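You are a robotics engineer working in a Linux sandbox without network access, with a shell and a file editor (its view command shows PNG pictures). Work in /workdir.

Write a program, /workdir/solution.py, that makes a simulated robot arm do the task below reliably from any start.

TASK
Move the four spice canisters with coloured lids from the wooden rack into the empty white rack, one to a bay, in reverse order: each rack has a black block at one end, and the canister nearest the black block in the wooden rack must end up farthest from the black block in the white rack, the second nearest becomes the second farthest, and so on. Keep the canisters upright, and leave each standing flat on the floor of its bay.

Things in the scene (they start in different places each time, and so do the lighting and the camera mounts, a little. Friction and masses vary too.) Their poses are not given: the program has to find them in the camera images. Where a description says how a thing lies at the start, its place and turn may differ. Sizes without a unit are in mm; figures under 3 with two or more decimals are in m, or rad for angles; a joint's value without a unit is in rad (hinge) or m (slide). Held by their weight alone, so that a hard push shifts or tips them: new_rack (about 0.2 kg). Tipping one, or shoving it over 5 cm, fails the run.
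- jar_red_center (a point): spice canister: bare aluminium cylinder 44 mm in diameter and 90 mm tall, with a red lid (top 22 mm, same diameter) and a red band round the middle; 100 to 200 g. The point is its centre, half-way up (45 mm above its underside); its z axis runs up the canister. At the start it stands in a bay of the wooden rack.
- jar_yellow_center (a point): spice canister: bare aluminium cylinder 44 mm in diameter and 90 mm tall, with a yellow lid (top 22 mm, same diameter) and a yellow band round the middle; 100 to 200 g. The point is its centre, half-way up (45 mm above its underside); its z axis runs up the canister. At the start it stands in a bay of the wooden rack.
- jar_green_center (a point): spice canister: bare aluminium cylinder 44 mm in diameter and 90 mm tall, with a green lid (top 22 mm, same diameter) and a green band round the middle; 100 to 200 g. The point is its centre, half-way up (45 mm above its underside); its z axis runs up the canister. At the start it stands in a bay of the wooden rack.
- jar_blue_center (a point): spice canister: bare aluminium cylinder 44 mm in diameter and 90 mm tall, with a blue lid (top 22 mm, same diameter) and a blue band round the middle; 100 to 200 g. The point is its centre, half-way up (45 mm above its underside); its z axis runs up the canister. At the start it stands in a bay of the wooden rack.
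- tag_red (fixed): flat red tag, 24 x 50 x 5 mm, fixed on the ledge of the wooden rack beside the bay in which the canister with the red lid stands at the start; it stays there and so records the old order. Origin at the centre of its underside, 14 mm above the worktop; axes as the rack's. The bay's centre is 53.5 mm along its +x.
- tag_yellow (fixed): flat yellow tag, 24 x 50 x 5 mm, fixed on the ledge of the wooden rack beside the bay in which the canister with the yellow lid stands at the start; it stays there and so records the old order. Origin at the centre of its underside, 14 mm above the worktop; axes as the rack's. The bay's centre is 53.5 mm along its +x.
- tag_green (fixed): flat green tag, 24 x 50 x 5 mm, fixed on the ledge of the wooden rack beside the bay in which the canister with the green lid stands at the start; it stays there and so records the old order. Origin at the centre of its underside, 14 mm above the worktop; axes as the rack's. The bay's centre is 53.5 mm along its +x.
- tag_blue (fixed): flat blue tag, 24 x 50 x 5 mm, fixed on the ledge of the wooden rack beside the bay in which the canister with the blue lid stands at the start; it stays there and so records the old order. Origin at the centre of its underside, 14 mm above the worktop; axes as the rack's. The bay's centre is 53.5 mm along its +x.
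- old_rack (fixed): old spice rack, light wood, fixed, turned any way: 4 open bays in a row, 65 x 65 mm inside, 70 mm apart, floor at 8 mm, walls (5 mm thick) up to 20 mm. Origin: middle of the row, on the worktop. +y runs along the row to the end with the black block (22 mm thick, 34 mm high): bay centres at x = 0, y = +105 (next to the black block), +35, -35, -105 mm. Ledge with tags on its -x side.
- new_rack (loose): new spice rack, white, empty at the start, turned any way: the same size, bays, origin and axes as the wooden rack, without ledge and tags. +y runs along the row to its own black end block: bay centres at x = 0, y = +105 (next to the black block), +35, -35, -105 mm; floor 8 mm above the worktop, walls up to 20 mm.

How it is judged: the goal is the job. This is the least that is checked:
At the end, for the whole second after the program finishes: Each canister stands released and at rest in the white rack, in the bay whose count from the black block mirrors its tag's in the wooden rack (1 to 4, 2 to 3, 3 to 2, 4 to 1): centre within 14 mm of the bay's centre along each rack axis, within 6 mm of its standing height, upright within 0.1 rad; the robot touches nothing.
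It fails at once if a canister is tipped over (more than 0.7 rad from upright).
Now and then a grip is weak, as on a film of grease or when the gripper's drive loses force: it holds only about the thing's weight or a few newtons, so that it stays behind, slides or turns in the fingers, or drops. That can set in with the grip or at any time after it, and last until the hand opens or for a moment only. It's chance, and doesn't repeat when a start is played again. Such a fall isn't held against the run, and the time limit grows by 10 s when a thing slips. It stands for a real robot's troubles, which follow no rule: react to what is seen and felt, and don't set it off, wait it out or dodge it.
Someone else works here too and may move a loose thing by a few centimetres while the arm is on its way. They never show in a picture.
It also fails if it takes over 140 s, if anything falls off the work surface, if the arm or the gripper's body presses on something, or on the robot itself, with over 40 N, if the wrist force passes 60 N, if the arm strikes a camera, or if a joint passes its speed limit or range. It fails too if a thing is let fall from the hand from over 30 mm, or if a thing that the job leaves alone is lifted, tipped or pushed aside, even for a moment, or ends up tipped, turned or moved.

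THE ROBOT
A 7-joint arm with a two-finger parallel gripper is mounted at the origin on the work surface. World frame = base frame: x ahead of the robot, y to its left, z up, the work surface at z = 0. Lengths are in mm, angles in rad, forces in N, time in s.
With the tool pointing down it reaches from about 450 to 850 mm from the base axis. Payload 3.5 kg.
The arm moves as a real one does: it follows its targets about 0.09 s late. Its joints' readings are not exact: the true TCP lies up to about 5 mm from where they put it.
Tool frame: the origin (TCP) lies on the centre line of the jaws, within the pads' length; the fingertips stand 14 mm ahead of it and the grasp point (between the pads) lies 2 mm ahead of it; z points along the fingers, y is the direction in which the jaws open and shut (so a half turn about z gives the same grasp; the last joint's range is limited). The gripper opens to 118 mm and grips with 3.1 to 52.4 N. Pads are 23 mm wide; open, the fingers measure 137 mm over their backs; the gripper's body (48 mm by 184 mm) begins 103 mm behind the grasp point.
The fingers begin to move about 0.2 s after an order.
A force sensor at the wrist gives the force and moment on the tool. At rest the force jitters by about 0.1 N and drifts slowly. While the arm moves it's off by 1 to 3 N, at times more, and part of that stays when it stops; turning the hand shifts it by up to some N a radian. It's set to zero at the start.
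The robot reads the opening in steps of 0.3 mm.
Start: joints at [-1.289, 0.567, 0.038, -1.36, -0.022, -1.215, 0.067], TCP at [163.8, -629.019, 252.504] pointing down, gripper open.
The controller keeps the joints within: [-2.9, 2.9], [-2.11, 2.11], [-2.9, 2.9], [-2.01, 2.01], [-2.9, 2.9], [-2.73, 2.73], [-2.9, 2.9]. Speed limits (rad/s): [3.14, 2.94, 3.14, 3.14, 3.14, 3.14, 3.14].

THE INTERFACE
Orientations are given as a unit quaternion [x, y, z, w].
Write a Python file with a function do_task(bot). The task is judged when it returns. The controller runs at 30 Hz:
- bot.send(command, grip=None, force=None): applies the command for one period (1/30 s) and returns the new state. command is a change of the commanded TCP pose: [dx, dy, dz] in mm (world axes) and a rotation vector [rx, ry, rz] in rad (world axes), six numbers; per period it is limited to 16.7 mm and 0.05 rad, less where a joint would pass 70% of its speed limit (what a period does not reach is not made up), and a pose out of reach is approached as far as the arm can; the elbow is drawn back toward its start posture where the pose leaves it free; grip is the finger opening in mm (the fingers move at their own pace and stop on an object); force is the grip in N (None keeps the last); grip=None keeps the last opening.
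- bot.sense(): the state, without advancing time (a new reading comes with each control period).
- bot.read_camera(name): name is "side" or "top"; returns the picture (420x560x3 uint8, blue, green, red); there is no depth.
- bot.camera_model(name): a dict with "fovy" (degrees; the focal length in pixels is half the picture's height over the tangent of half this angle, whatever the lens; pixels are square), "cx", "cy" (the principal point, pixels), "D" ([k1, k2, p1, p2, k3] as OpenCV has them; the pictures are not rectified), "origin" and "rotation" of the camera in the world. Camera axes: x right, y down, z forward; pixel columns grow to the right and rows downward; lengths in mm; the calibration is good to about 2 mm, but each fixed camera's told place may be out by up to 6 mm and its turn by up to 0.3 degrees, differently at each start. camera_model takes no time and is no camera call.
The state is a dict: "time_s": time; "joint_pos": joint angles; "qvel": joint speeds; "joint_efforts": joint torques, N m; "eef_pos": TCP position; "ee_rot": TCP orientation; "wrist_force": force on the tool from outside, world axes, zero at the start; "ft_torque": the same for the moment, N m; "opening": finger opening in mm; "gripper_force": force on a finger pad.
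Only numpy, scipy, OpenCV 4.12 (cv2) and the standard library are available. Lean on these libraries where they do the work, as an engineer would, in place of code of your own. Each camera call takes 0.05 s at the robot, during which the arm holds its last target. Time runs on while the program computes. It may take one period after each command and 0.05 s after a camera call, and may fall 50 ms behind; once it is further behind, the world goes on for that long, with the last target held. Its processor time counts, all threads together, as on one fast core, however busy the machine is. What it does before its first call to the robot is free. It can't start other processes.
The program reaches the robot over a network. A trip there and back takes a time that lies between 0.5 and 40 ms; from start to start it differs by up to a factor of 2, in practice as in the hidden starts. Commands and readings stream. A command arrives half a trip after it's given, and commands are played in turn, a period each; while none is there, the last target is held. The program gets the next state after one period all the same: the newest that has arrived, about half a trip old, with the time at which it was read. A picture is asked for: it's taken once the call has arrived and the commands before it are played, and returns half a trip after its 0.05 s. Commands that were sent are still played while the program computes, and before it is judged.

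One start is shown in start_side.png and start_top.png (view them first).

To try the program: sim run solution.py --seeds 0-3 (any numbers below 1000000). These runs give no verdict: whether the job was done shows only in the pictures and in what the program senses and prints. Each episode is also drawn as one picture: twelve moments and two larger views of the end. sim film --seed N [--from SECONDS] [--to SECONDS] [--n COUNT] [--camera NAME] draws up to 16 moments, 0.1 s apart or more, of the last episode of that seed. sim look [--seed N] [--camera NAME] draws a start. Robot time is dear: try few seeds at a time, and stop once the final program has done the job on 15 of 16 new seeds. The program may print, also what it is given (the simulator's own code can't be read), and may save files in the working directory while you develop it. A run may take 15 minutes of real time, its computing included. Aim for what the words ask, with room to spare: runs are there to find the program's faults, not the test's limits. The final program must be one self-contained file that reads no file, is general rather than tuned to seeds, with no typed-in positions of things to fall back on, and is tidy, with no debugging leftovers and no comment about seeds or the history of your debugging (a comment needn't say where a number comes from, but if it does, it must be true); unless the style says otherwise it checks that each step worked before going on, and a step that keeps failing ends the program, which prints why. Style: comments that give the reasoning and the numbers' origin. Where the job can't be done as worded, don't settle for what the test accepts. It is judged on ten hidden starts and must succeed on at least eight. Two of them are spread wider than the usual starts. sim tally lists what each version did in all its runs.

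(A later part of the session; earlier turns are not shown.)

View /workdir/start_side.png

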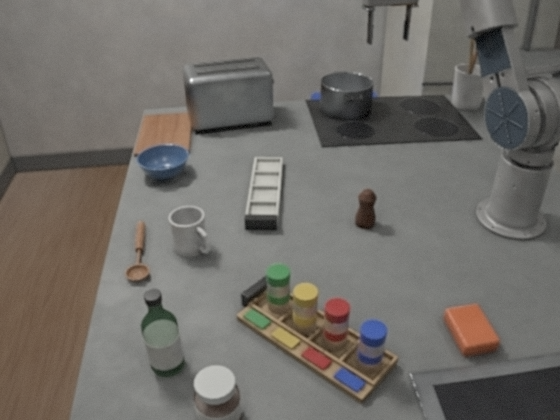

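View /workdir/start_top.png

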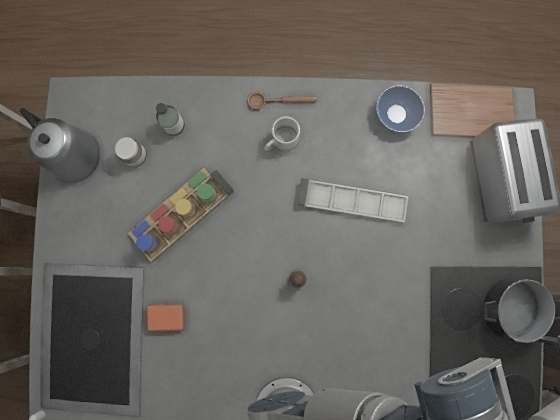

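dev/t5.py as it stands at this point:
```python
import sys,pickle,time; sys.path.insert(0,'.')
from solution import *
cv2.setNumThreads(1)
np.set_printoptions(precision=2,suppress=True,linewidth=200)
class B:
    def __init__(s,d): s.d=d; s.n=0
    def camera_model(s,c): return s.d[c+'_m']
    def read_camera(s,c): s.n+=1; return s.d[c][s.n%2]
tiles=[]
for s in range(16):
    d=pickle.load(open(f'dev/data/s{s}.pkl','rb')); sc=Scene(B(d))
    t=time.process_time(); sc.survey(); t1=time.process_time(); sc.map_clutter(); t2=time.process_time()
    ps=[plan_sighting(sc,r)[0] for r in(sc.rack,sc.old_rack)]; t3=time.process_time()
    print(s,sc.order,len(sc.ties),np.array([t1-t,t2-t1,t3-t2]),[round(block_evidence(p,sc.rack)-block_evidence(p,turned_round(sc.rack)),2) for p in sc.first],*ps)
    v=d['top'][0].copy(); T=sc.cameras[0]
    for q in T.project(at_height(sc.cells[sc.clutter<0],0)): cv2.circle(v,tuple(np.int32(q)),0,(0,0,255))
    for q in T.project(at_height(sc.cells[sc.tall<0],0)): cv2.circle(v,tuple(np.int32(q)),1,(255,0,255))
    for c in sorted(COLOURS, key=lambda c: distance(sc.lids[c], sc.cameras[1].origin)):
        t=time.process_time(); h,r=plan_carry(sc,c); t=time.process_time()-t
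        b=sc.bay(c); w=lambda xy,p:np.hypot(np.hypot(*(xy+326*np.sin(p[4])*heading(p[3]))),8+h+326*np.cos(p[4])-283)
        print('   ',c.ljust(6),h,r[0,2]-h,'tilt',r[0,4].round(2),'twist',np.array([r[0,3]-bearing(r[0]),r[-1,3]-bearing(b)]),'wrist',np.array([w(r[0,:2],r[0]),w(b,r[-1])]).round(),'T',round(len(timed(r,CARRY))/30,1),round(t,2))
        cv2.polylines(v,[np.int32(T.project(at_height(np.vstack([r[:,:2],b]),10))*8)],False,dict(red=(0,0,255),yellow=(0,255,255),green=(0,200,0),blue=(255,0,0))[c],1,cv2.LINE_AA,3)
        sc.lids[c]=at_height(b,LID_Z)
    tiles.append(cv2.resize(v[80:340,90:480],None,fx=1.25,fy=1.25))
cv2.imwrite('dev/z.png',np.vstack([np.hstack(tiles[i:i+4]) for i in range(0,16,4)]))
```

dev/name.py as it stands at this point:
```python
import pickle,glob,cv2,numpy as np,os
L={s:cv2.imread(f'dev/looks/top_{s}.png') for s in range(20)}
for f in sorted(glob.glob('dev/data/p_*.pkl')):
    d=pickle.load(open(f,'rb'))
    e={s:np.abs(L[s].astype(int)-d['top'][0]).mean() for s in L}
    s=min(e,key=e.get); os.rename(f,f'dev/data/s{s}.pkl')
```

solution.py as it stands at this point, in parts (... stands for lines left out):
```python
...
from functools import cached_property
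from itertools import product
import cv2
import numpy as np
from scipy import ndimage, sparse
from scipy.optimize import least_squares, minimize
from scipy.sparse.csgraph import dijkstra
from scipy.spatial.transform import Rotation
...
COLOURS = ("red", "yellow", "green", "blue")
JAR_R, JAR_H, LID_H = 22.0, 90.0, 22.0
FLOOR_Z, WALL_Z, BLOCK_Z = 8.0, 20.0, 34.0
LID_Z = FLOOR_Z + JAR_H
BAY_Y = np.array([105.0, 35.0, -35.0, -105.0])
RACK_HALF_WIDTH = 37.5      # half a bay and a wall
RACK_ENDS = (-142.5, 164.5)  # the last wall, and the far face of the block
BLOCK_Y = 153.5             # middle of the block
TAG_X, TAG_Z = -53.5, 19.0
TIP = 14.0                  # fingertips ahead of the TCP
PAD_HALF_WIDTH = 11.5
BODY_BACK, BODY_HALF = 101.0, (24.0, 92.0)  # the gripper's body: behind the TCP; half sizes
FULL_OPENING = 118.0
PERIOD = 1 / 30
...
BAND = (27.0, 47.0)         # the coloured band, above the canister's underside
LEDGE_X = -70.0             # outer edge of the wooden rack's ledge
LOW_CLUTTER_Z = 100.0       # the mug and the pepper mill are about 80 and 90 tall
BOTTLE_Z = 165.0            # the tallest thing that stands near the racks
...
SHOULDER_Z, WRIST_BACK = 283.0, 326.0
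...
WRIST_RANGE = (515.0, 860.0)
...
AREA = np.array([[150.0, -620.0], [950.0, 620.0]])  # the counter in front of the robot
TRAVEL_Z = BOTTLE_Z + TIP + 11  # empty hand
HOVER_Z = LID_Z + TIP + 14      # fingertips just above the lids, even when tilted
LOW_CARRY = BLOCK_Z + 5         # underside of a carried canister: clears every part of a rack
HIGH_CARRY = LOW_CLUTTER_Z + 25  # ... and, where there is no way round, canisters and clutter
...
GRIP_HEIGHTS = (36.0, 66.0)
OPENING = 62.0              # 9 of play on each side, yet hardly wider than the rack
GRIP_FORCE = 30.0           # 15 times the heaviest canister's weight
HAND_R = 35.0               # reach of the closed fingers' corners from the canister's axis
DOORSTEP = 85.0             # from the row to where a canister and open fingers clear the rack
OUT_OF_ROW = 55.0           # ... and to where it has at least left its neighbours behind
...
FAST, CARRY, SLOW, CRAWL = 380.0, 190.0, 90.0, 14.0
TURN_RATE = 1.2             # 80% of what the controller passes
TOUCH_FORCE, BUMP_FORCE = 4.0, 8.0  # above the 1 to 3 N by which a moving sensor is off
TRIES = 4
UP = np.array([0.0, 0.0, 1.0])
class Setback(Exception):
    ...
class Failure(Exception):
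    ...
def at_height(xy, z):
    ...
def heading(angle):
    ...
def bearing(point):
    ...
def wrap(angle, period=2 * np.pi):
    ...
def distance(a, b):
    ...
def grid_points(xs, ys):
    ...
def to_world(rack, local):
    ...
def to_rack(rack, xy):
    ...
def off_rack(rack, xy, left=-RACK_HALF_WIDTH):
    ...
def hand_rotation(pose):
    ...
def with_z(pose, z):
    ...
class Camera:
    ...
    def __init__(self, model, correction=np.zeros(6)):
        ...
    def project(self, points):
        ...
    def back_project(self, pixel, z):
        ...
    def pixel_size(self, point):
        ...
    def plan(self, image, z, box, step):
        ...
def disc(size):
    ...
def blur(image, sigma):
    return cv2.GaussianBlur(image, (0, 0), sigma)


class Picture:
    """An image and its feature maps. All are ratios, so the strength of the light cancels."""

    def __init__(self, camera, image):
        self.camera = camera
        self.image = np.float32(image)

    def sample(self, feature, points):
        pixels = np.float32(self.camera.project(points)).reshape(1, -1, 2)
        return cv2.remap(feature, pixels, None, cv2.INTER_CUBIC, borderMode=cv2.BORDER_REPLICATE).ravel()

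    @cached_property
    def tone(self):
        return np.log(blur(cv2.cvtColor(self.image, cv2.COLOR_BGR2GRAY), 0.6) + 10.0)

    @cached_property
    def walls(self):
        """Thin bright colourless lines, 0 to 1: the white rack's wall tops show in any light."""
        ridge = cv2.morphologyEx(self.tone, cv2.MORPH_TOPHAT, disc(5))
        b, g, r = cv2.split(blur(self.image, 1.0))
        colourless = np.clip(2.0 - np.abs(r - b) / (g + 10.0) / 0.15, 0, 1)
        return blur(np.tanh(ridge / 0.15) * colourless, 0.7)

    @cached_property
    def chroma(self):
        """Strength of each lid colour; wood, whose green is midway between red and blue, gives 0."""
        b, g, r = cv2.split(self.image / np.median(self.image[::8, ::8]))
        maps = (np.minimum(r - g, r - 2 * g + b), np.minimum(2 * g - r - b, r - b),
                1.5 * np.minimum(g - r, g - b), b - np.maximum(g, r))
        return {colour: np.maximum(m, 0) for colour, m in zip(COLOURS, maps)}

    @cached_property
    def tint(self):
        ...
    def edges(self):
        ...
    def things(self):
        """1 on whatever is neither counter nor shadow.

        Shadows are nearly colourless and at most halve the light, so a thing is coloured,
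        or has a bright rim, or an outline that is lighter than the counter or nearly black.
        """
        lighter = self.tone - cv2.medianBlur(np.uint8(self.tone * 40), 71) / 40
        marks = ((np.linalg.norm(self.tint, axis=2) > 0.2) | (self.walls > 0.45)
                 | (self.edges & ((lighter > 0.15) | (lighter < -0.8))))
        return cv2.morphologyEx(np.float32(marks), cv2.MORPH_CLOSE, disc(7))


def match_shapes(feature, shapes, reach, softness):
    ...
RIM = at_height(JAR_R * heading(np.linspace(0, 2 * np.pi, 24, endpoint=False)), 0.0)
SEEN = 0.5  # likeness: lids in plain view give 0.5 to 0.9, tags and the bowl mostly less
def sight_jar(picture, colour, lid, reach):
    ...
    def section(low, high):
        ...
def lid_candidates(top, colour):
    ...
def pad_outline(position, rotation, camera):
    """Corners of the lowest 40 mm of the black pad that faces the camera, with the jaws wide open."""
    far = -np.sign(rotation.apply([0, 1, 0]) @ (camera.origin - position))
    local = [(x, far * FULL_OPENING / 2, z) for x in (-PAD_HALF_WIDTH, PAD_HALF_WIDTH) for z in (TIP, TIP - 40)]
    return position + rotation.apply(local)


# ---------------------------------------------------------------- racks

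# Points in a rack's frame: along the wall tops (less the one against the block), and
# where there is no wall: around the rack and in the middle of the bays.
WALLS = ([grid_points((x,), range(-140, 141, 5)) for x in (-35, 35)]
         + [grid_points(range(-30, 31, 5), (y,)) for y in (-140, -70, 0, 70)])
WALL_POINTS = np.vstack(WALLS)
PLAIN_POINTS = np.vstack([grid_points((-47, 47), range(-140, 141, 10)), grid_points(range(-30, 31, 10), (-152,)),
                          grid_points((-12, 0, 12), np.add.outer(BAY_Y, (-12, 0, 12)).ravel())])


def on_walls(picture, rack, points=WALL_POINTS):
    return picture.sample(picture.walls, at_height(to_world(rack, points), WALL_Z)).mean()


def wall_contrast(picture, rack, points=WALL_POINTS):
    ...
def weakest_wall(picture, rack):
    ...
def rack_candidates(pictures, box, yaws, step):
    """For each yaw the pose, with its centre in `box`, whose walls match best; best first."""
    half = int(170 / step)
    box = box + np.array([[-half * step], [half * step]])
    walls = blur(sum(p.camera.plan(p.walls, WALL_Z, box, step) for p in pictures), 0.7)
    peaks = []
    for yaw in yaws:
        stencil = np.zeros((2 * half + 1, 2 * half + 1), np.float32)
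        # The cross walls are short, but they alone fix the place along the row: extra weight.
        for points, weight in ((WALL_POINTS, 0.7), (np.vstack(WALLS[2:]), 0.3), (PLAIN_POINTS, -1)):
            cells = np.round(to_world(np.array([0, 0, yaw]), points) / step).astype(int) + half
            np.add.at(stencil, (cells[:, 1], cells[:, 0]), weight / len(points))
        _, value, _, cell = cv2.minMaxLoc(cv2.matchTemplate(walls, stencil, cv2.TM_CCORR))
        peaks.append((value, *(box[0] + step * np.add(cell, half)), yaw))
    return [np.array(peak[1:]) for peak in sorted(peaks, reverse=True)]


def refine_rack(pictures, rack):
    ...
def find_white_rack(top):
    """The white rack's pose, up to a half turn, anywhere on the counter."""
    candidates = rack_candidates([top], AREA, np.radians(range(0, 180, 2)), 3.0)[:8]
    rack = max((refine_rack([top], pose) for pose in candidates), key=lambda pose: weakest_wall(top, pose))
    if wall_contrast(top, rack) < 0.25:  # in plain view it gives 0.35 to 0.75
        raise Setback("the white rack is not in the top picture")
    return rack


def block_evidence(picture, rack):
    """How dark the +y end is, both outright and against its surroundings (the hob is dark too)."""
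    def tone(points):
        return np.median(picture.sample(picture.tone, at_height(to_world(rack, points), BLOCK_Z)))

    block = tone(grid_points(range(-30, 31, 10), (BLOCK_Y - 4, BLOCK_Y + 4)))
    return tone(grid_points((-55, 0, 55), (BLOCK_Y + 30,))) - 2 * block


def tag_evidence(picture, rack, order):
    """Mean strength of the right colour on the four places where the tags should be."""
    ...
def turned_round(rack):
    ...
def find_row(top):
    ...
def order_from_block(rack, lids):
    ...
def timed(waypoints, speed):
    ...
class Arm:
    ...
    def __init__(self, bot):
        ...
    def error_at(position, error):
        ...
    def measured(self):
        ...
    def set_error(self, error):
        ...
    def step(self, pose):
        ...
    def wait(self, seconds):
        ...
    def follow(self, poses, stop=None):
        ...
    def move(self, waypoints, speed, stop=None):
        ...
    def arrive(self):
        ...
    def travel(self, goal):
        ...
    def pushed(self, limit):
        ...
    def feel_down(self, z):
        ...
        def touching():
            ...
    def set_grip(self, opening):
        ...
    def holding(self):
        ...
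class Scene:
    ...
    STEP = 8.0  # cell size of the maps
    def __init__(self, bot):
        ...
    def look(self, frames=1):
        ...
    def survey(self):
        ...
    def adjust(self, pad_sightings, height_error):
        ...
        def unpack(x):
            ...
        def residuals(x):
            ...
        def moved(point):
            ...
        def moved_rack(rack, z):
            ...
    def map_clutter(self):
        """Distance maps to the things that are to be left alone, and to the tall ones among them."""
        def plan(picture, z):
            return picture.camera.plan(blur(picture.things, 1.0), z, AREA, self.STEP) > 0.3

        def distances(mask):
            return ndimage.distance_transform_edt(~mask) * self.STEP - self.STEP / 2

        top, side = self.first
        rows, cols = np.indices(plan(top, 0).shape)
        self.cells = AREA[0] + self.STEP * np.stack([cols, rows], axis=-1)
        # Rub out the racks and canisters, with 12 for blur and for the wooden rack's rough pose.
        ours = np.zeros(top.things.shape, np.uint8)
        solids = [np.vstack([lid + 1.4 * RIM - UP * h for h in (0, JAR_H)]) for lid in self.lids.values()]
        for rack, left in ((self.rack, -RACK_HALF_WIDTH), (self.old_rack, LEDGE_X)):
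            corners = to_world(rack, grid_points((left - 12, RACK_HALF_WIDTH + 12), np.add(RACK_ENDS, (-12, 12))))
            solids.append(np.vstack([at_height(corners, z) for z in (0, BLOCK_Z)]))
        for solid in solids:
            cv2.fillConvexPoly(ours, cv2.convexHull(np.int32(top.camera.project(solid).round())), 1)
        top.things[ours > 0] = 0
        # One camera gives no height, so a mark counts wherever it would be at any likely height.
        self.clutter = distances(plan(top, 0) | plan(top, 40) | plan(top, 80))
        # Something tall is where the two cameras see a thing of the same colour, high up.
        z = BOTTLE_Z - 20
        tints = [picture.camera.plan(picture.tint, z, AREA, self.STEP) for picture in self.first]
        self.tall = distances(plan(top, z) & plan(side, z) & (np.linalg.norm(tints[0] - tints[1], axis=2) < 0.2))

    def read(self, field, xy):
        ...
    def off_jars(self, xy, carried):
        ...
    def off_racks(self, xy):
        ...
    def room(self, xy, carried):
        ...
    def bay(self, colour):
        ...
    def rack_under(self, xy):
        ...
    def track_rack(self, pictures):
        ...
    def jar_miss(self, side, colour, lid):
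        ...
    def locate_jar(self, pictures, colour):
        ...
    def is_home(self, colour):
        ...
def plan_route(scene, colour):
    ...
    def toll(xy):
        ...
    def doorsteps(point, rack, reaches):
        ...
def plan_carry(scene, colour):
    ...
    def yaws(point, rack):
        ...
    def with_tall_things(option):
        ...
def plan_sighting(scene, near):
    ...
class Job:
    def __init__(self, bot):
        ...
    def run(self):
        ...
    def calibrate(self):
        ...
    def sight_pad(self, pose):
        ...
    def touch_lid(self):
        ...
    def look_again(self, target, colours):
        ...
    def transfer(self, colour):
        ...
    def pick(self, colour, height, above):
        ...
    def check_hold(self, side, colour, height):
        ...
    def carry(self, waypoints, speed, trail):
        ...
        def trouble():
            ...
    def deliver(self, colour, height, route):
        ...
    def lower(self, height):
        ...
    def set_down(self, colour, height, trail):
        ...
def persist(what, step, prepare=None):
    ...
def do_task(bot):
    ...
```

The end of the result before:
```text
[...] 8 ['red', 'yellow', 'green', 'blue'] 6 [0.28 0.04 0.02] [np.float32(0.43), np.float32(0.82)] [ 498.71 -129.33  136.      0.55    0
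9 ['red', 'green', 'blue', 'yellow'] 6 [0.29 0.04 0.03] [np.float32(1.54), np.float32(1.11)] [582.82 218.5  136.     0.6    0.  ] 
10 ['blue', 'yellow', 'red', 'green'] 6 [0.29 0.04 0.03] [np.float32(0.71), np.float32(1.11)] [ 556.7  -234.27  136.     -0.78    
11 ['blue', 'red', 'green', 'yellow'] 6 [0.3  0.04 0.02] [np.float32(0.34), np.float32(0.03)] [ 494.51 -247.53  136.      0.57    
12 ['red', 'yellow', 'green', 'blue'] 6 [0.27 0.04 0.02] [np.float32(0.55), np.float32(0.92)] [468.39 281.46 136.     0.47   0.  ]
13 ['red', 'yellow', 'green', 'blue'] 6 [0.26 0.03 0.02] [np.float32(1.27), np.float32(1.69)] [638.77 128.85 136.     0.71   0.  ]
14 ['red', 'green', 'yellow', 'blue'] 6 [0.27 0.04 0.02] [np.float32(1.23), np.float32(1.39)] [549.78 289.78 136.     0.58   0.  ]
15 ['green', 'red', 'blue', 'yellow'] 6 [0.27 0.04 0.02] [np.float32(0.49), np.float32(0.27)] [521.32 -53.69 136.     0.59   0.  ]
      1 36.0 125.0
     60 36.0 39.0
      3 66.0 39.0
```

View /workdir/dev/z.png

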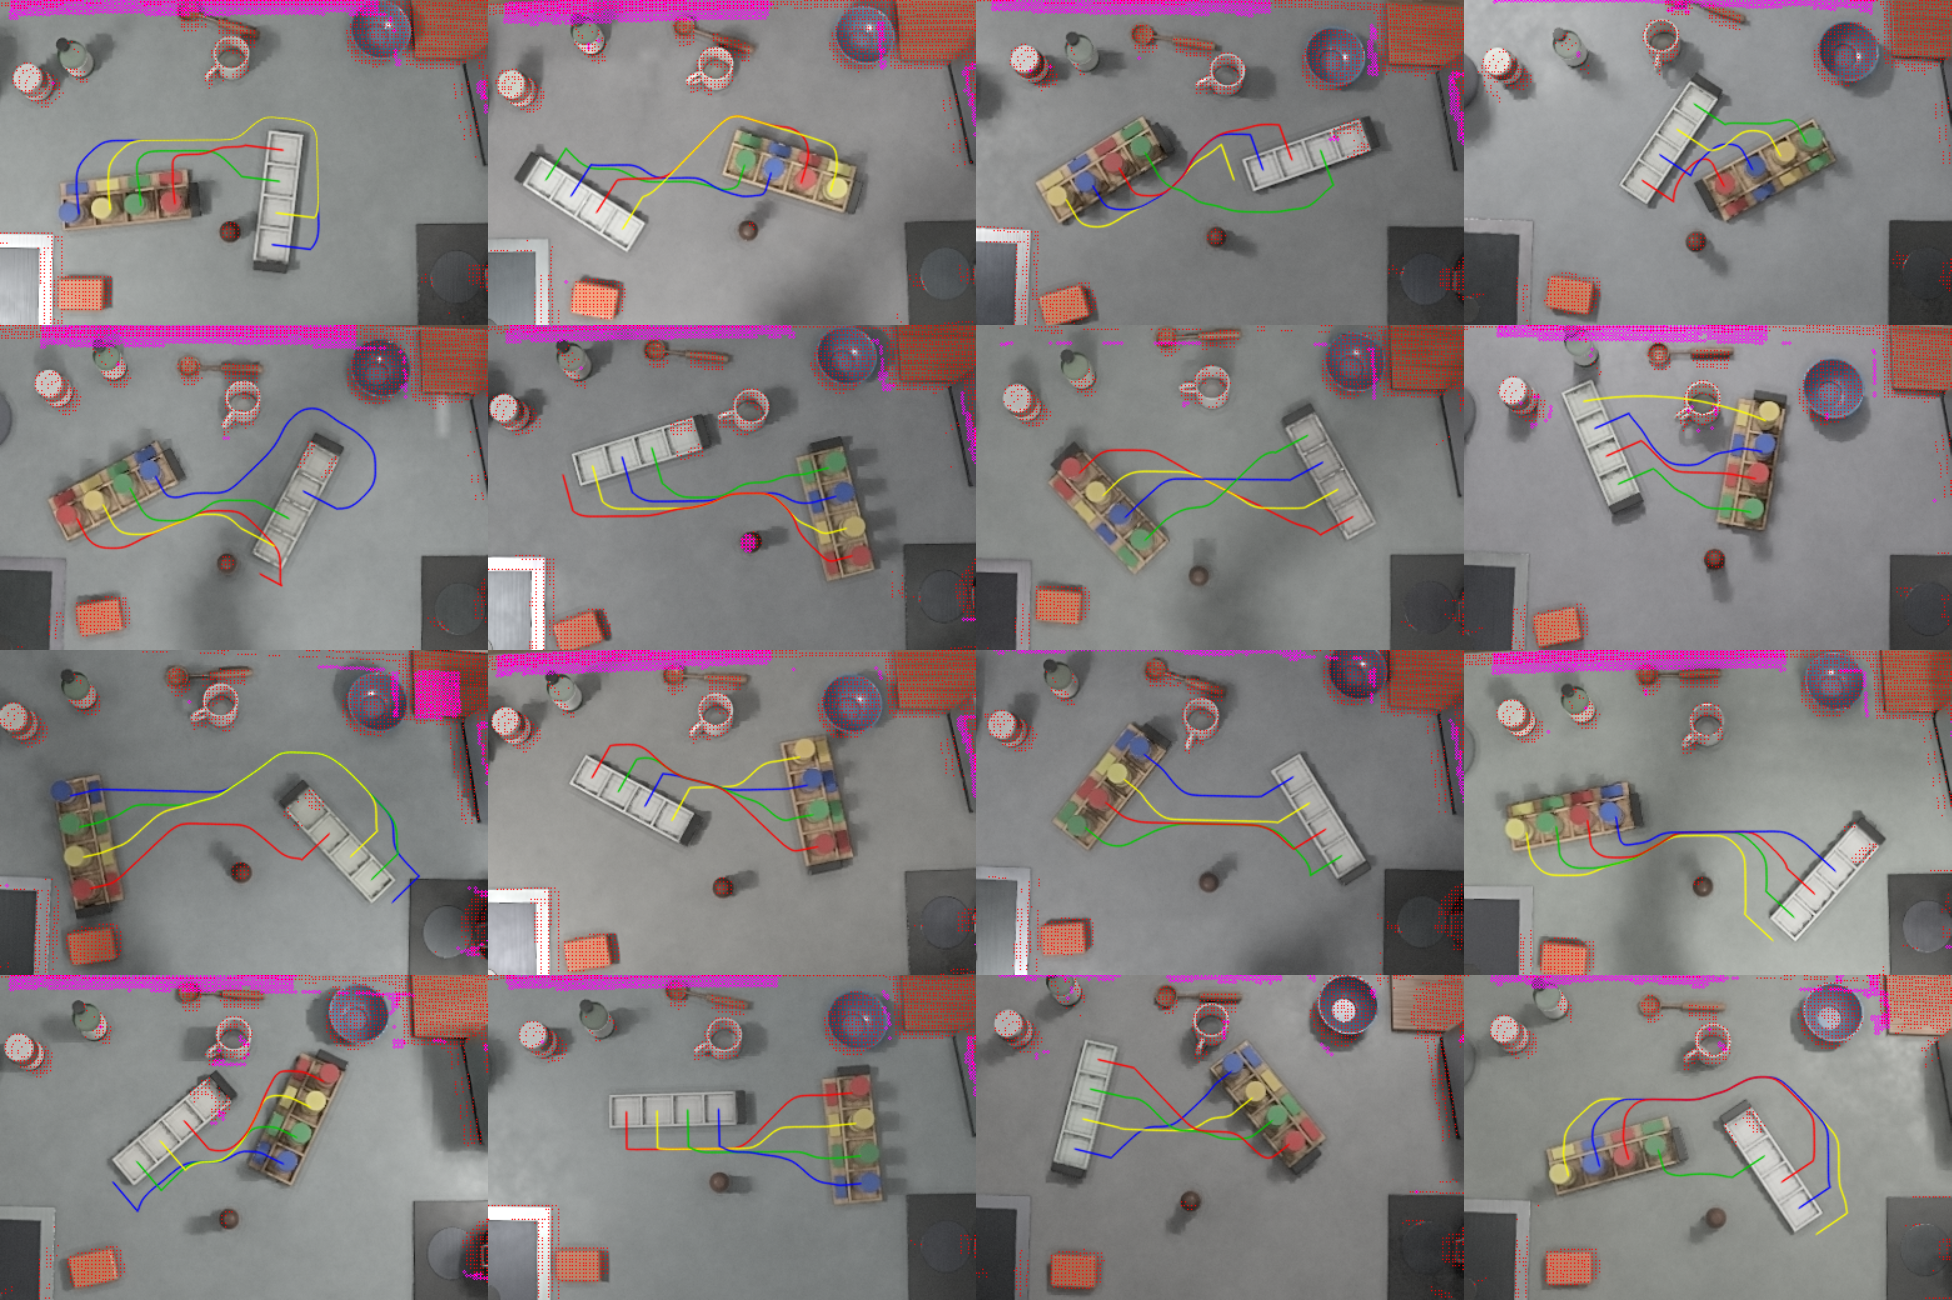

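```bash
cd /workdir; python3 - <<'E'
s=open('solution.py').read()
def rep(a,b):
    global s
    assert s.count(a)==1,a
    s=s.replace(a,b)
rep('''    @cached_property
    def edges''','''    @cached_property
    def lighter(self):
        """Tone above that of the counter round about."""
        return self.tone - np.float32(cv2.medianBlur(np.uint8(self.tone * 40), 71)) / 40

    @cached_property
    def black(self):
        """0 to 1, from the tone of a shadow to that of a rack's block."""
        return np.clip((-0.2 - self.lighter) / 0.4, 0, 1)

    @cached_property
    def edges''')
rep('''        lighter = self.tone - cv2.medianBlur(np.uint8(self.tone * 40), 71) / 40
''','')
rep("axis=2) > 0.2) | (self.walls","axis=2) > 0.15) | (self.walls")
rep("((lighter > 0.15) | (lighter < -0.8))","((self.lighter > 0.15) | (self.lighter < -0.65))")
rep("(-12, 0, 12)).ravel())])\n","(-12, 0, 12)).ravel())])\nBLOCK_POINTS = grid_points(range(-30, 31, 10), (BLOCK_Y - 4, BLOCK_Y + 4))\n")
rep("tone(grid_points(range(-30, 31, 10), (BLOCK_Y - 4, BLOCK_Y + 4)))","tone(BLOCK_POINTS)")
i=s.index("    peaks = []"); j=s.index("        peaks.append")
s=s[:i]+'''    black = sum(p.camera.plan(p.black, BLOCK_Z, box, step) for p in pictures)

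    def stencil(points, yaw):
        cells = np.round(to_world(np.array([0, 0, yaw]), points) / step).astype(int) + half
        image = np.zeros((2 * half + 1, 2 * half + 1), np.float32)
        np.add.at(image, (cells[:, 1], cells[:, 0]), 1 / len(points))
        return image

    peaks = []
    for yaw in yaws:
        # The walls repeat from bay to bay; the block keeps the fit from being one bay out.
        score = (cv2.matchTemplate(walls, stencil(WALL_POINTS, yaw) - stencil(PLAIN_POINTS, yaw), cv2.TM_CCORR)
                 + 0.1 * cv2.matchTemplate(black, stencil(BLOCK_POINTS, yaw), cv2.TM_CCORR))
        _, value, _, cell = cv2.minMaxLoc(score)
'''+s[j:]
rep('''    """The white rack's pose, up to a half turn, anywhere on the counter."""
    candidates = rack_candidates([top], AREA, np.radians(range(0, 180, 2)), 3.0)[:8]
    rack = max((refine_rack([top], pose) for pose in candidates), key=lambda pose: weakest_wall(top, pose))
''','''    """The white rack's pose, anywhere on the counter."""
    candidates = rack_candidates([top], AREA, np.radians(range(0, 360, 2)), 3.0)[:10]
    rack = max((refine_rack([top], pose) for pose in candidates),
               key=lambda pose: wall_contrast(top, pose) + 0.5 * weakest_wall(top, pose))
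''')
rep('''        def plan(picture, z):
            return picture.camera.plan(blur(picture.things, 1.0), z, AREA, self.STEP) > 0.3
''','''        def plan(picture, marks, z):
            return picture.camera.plan(blur(marks, 1.0), z, AREA, self.STEP) > 0.3
''')
rep("plan(top, 0).shape","plan(top, top.things, 0).shape")
rep("        top.things[ours > 0] = 0\n","        things = top.things * (ours == 0)\n")
rep("distances(plan(top, 0) | plan(top, 40) | plan(top, 80))","distances(np.any([plan(top, things, z) for z in (0, 40, 80)], axis=0))")
rep('''        self.tall = distances(plan(top, z) & plan(side, z) & (np.linalg.norm(tints[0] - tints[1], axis=2) < 0.2))
''','''        self.tall = distances(plan(top, np.maximum(things, top.black * (ours == 0)), z)
                              & plan(side, np.float32(side.black > 0.9), z)
                              & (np.linalg.norm(tints[0] - tints[1], axis=2) < 0.3))
''')
rep("# Something tall is where the two cameras see a thing of the same colour, high up.","# The bottle's dark neck is where the two cameras' lines of sight to it cross, high up.")
open('solution.py','w').write(s)
E
cat > dev/t6.py <<'E'
import sys,pickle,time; sys.path.insert(0,'.')
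from solution import *
from multiprocessing import Pool
cv2.setNumThreads(1)
np.set_printoptions(precision=2,suppress=True,linewidth=200)
ms=[pickle.load(open(f'dev/data/s{s}.pkl','rb'))['top_m'] for s in range(16)]
m=dict(ms[0]); m['origin']=np.mean([k['origin'] for k in ms],0); m['rotation']=Rotation.from_quat([k['rotation'] for k in ms]).mean().as_quat()
def one(s):
    p=Picture(Camera(ms[s] if s<16 else m),cv2.imread(f'dev/looks/top_{s}.png'))
    r=find_white_rack(p); L,o=find_row(p)
    be=lambda r:block_evidence(p,r)-block_evidence(p,turned_round(r))
    te=lambda o:tag_evidence(p,o,order_from_block(o,L))
    t=10*(te(o)-te(turned_round(o))); sg=np.sign(t+be(o)); 
    v=p.image.astype('u1').copy()
    for k,b in((r,be(r)),(o,sg)):
        k=k if b>0 else turned_round(k)
        for y in BAY_Y: cv2.circle(v,tuple(np.int32(p.camera.project(at_height(to_world(k,[0,y]),20 if b is not sg else 98)).round())),2,(255,0,255),-1)
        cv2.circle(v,tuple(np.int32(p.camera.project(at_height(to_world(k,[0,BLOCK_Y]),34)))),3,(0,255,0),-1)
    return [wall_contrast(p,r),weakest_wall(p,r),be(r),sg*t,sg*be(o)],v[120:310,110:440]
with Pool(4) as P: o=P.map(one,range(120))
St=np.array([a for a,_ in o]); print('contrast weakest block | tags oldblock');print(np.percentile(St,[0,1,5,50,100],axis=0)); print(St.argmin(0))
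b=list(dict.fromkeys(np.argsort(St,0)[:10].ravel()))[:36]
cv2.imwrite('dev/z2.png',np.vstack([np.hstack([o[k][1] for k in b[i:i+6]]) for i in range(0,len(b)-5,6)]))
E
python3 dev/t6.py; python3 dev/t5.py | grep -v '^ ' | cut -c1-110; python3 dev/t5.py | grep '^ ' | awk '{print $2,$3}' | sort | uniq -c
```

View /workdir/dev/z.png

View /workdir/dev/z2.png

```text
contrast weakest block | tags oldblock
[[ 0.35  0.06 -1.16  2.43 -0.78]
 [ 0.36  0.1  -0.61  2.56 -0.34]
 [ 0.46  0.19 -0.07  3.13  0.19]
 [ 0.57  0.35  0.89  4.04  0.96]
 [ 0.74  0.58  1.67  5.13  1.84]]
[70 70  1 25 19]
0 ['red', 'green', 'yellow', 'blue'] 6 [0.71 0.02 0.02] [np.float32(1.18), np.float32(1.15)] [502.29 -91.04 13
1 ['yellow', 'red', 'blue', 'green'] 6 [0.7  0.02 0.03] [np.float32(1.18), np.float32(1.0)] [454.36 329.2  136
2 ['green', 'red', 'blue', 'yellow'] 6 [0.71 0.02 0.02] [np.float32(1.04), np.float32(1.68)] [ 568.69 -127.92 
3 ['red', 'blue', 'yellow', 'green'] 6 [0.72 0.02 0.02] [np.float32(1.25), np.float32(1.32)] [607.14 106.97 13
4 ['blue', 'green', 'yellow', 'red'] 6 [0.7  0.02 0.02] [np.float32(1.01), np.float32(1.42)] [ 509.76 -110.85 
5 ['green', 'blue', 'yellow', 'red'] 6 [0.71 0.02 0.02] [np.float32(1.34), np.float32(1.72)] [614.13 200.18 13
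6 ['red', 'yellow', 'blue', 'green'] 6 [0.73 0.02 0.03] [np.float32(0.96), np.float32(1.16)] [ 536.26 -262.03 
7 ['yellow', 'blue', 'red', 'green'] 6 [0.69 0.02 0.02] [np.float32(1.08), np.float32(0.39)] [637.47 297.   13
8 ['red', 'yellow', 'green', 'blue'] 6 [0.7  0.02 0.03] [np.float32(1.4), np.float32(-0.31)] [ 548.81 -200.71 
9 ['red', 'green', 'blue', 'yellow'] 6 [0.69 0.02 0.02] [np.float32(1.54), np.float32(1.12)] [582.66 218.55 13
10 ['blue', 'yellow', 'red', 'green'] 6 [0.67 0.02 0.02] [np.float32(0.71), np.float32(1.11)] [ 556.68 -234.38
11 ['blue', 'red', 'green', 'yellow'] 6 [0.66 0.02 0.02] [np.float32(1.36), np.float32(0.91)] [585.45 -95.32 1
12 ['red', 'yellow', 'green', 'blue'] 6 [0.65 0.02 0.02] [np.float32(0.89), np.float32(-0.55)] [514.52 269.09 
13 ['red', 'yellow', 'green', 'blue'] 6 [0.67 0.02 0.02] [np.float32(1.27), np.float32(1.7)] [638.72 129.06 13
14 ['red', 'green', 'yellow', 'blue'] 6 [0.65 0.02 0.02] [np.float32(1.23), np.float32(1.39)] [549.66 289.75 1
15 ['green', 'red', 'blue', 'yellow'] 6 [0.65 0.02 0.02] [np.float32(0.57), np.float32(0.04)] [498.76 -54.74 1
      1 36.0 125.0
     63 36.0 39.0
```

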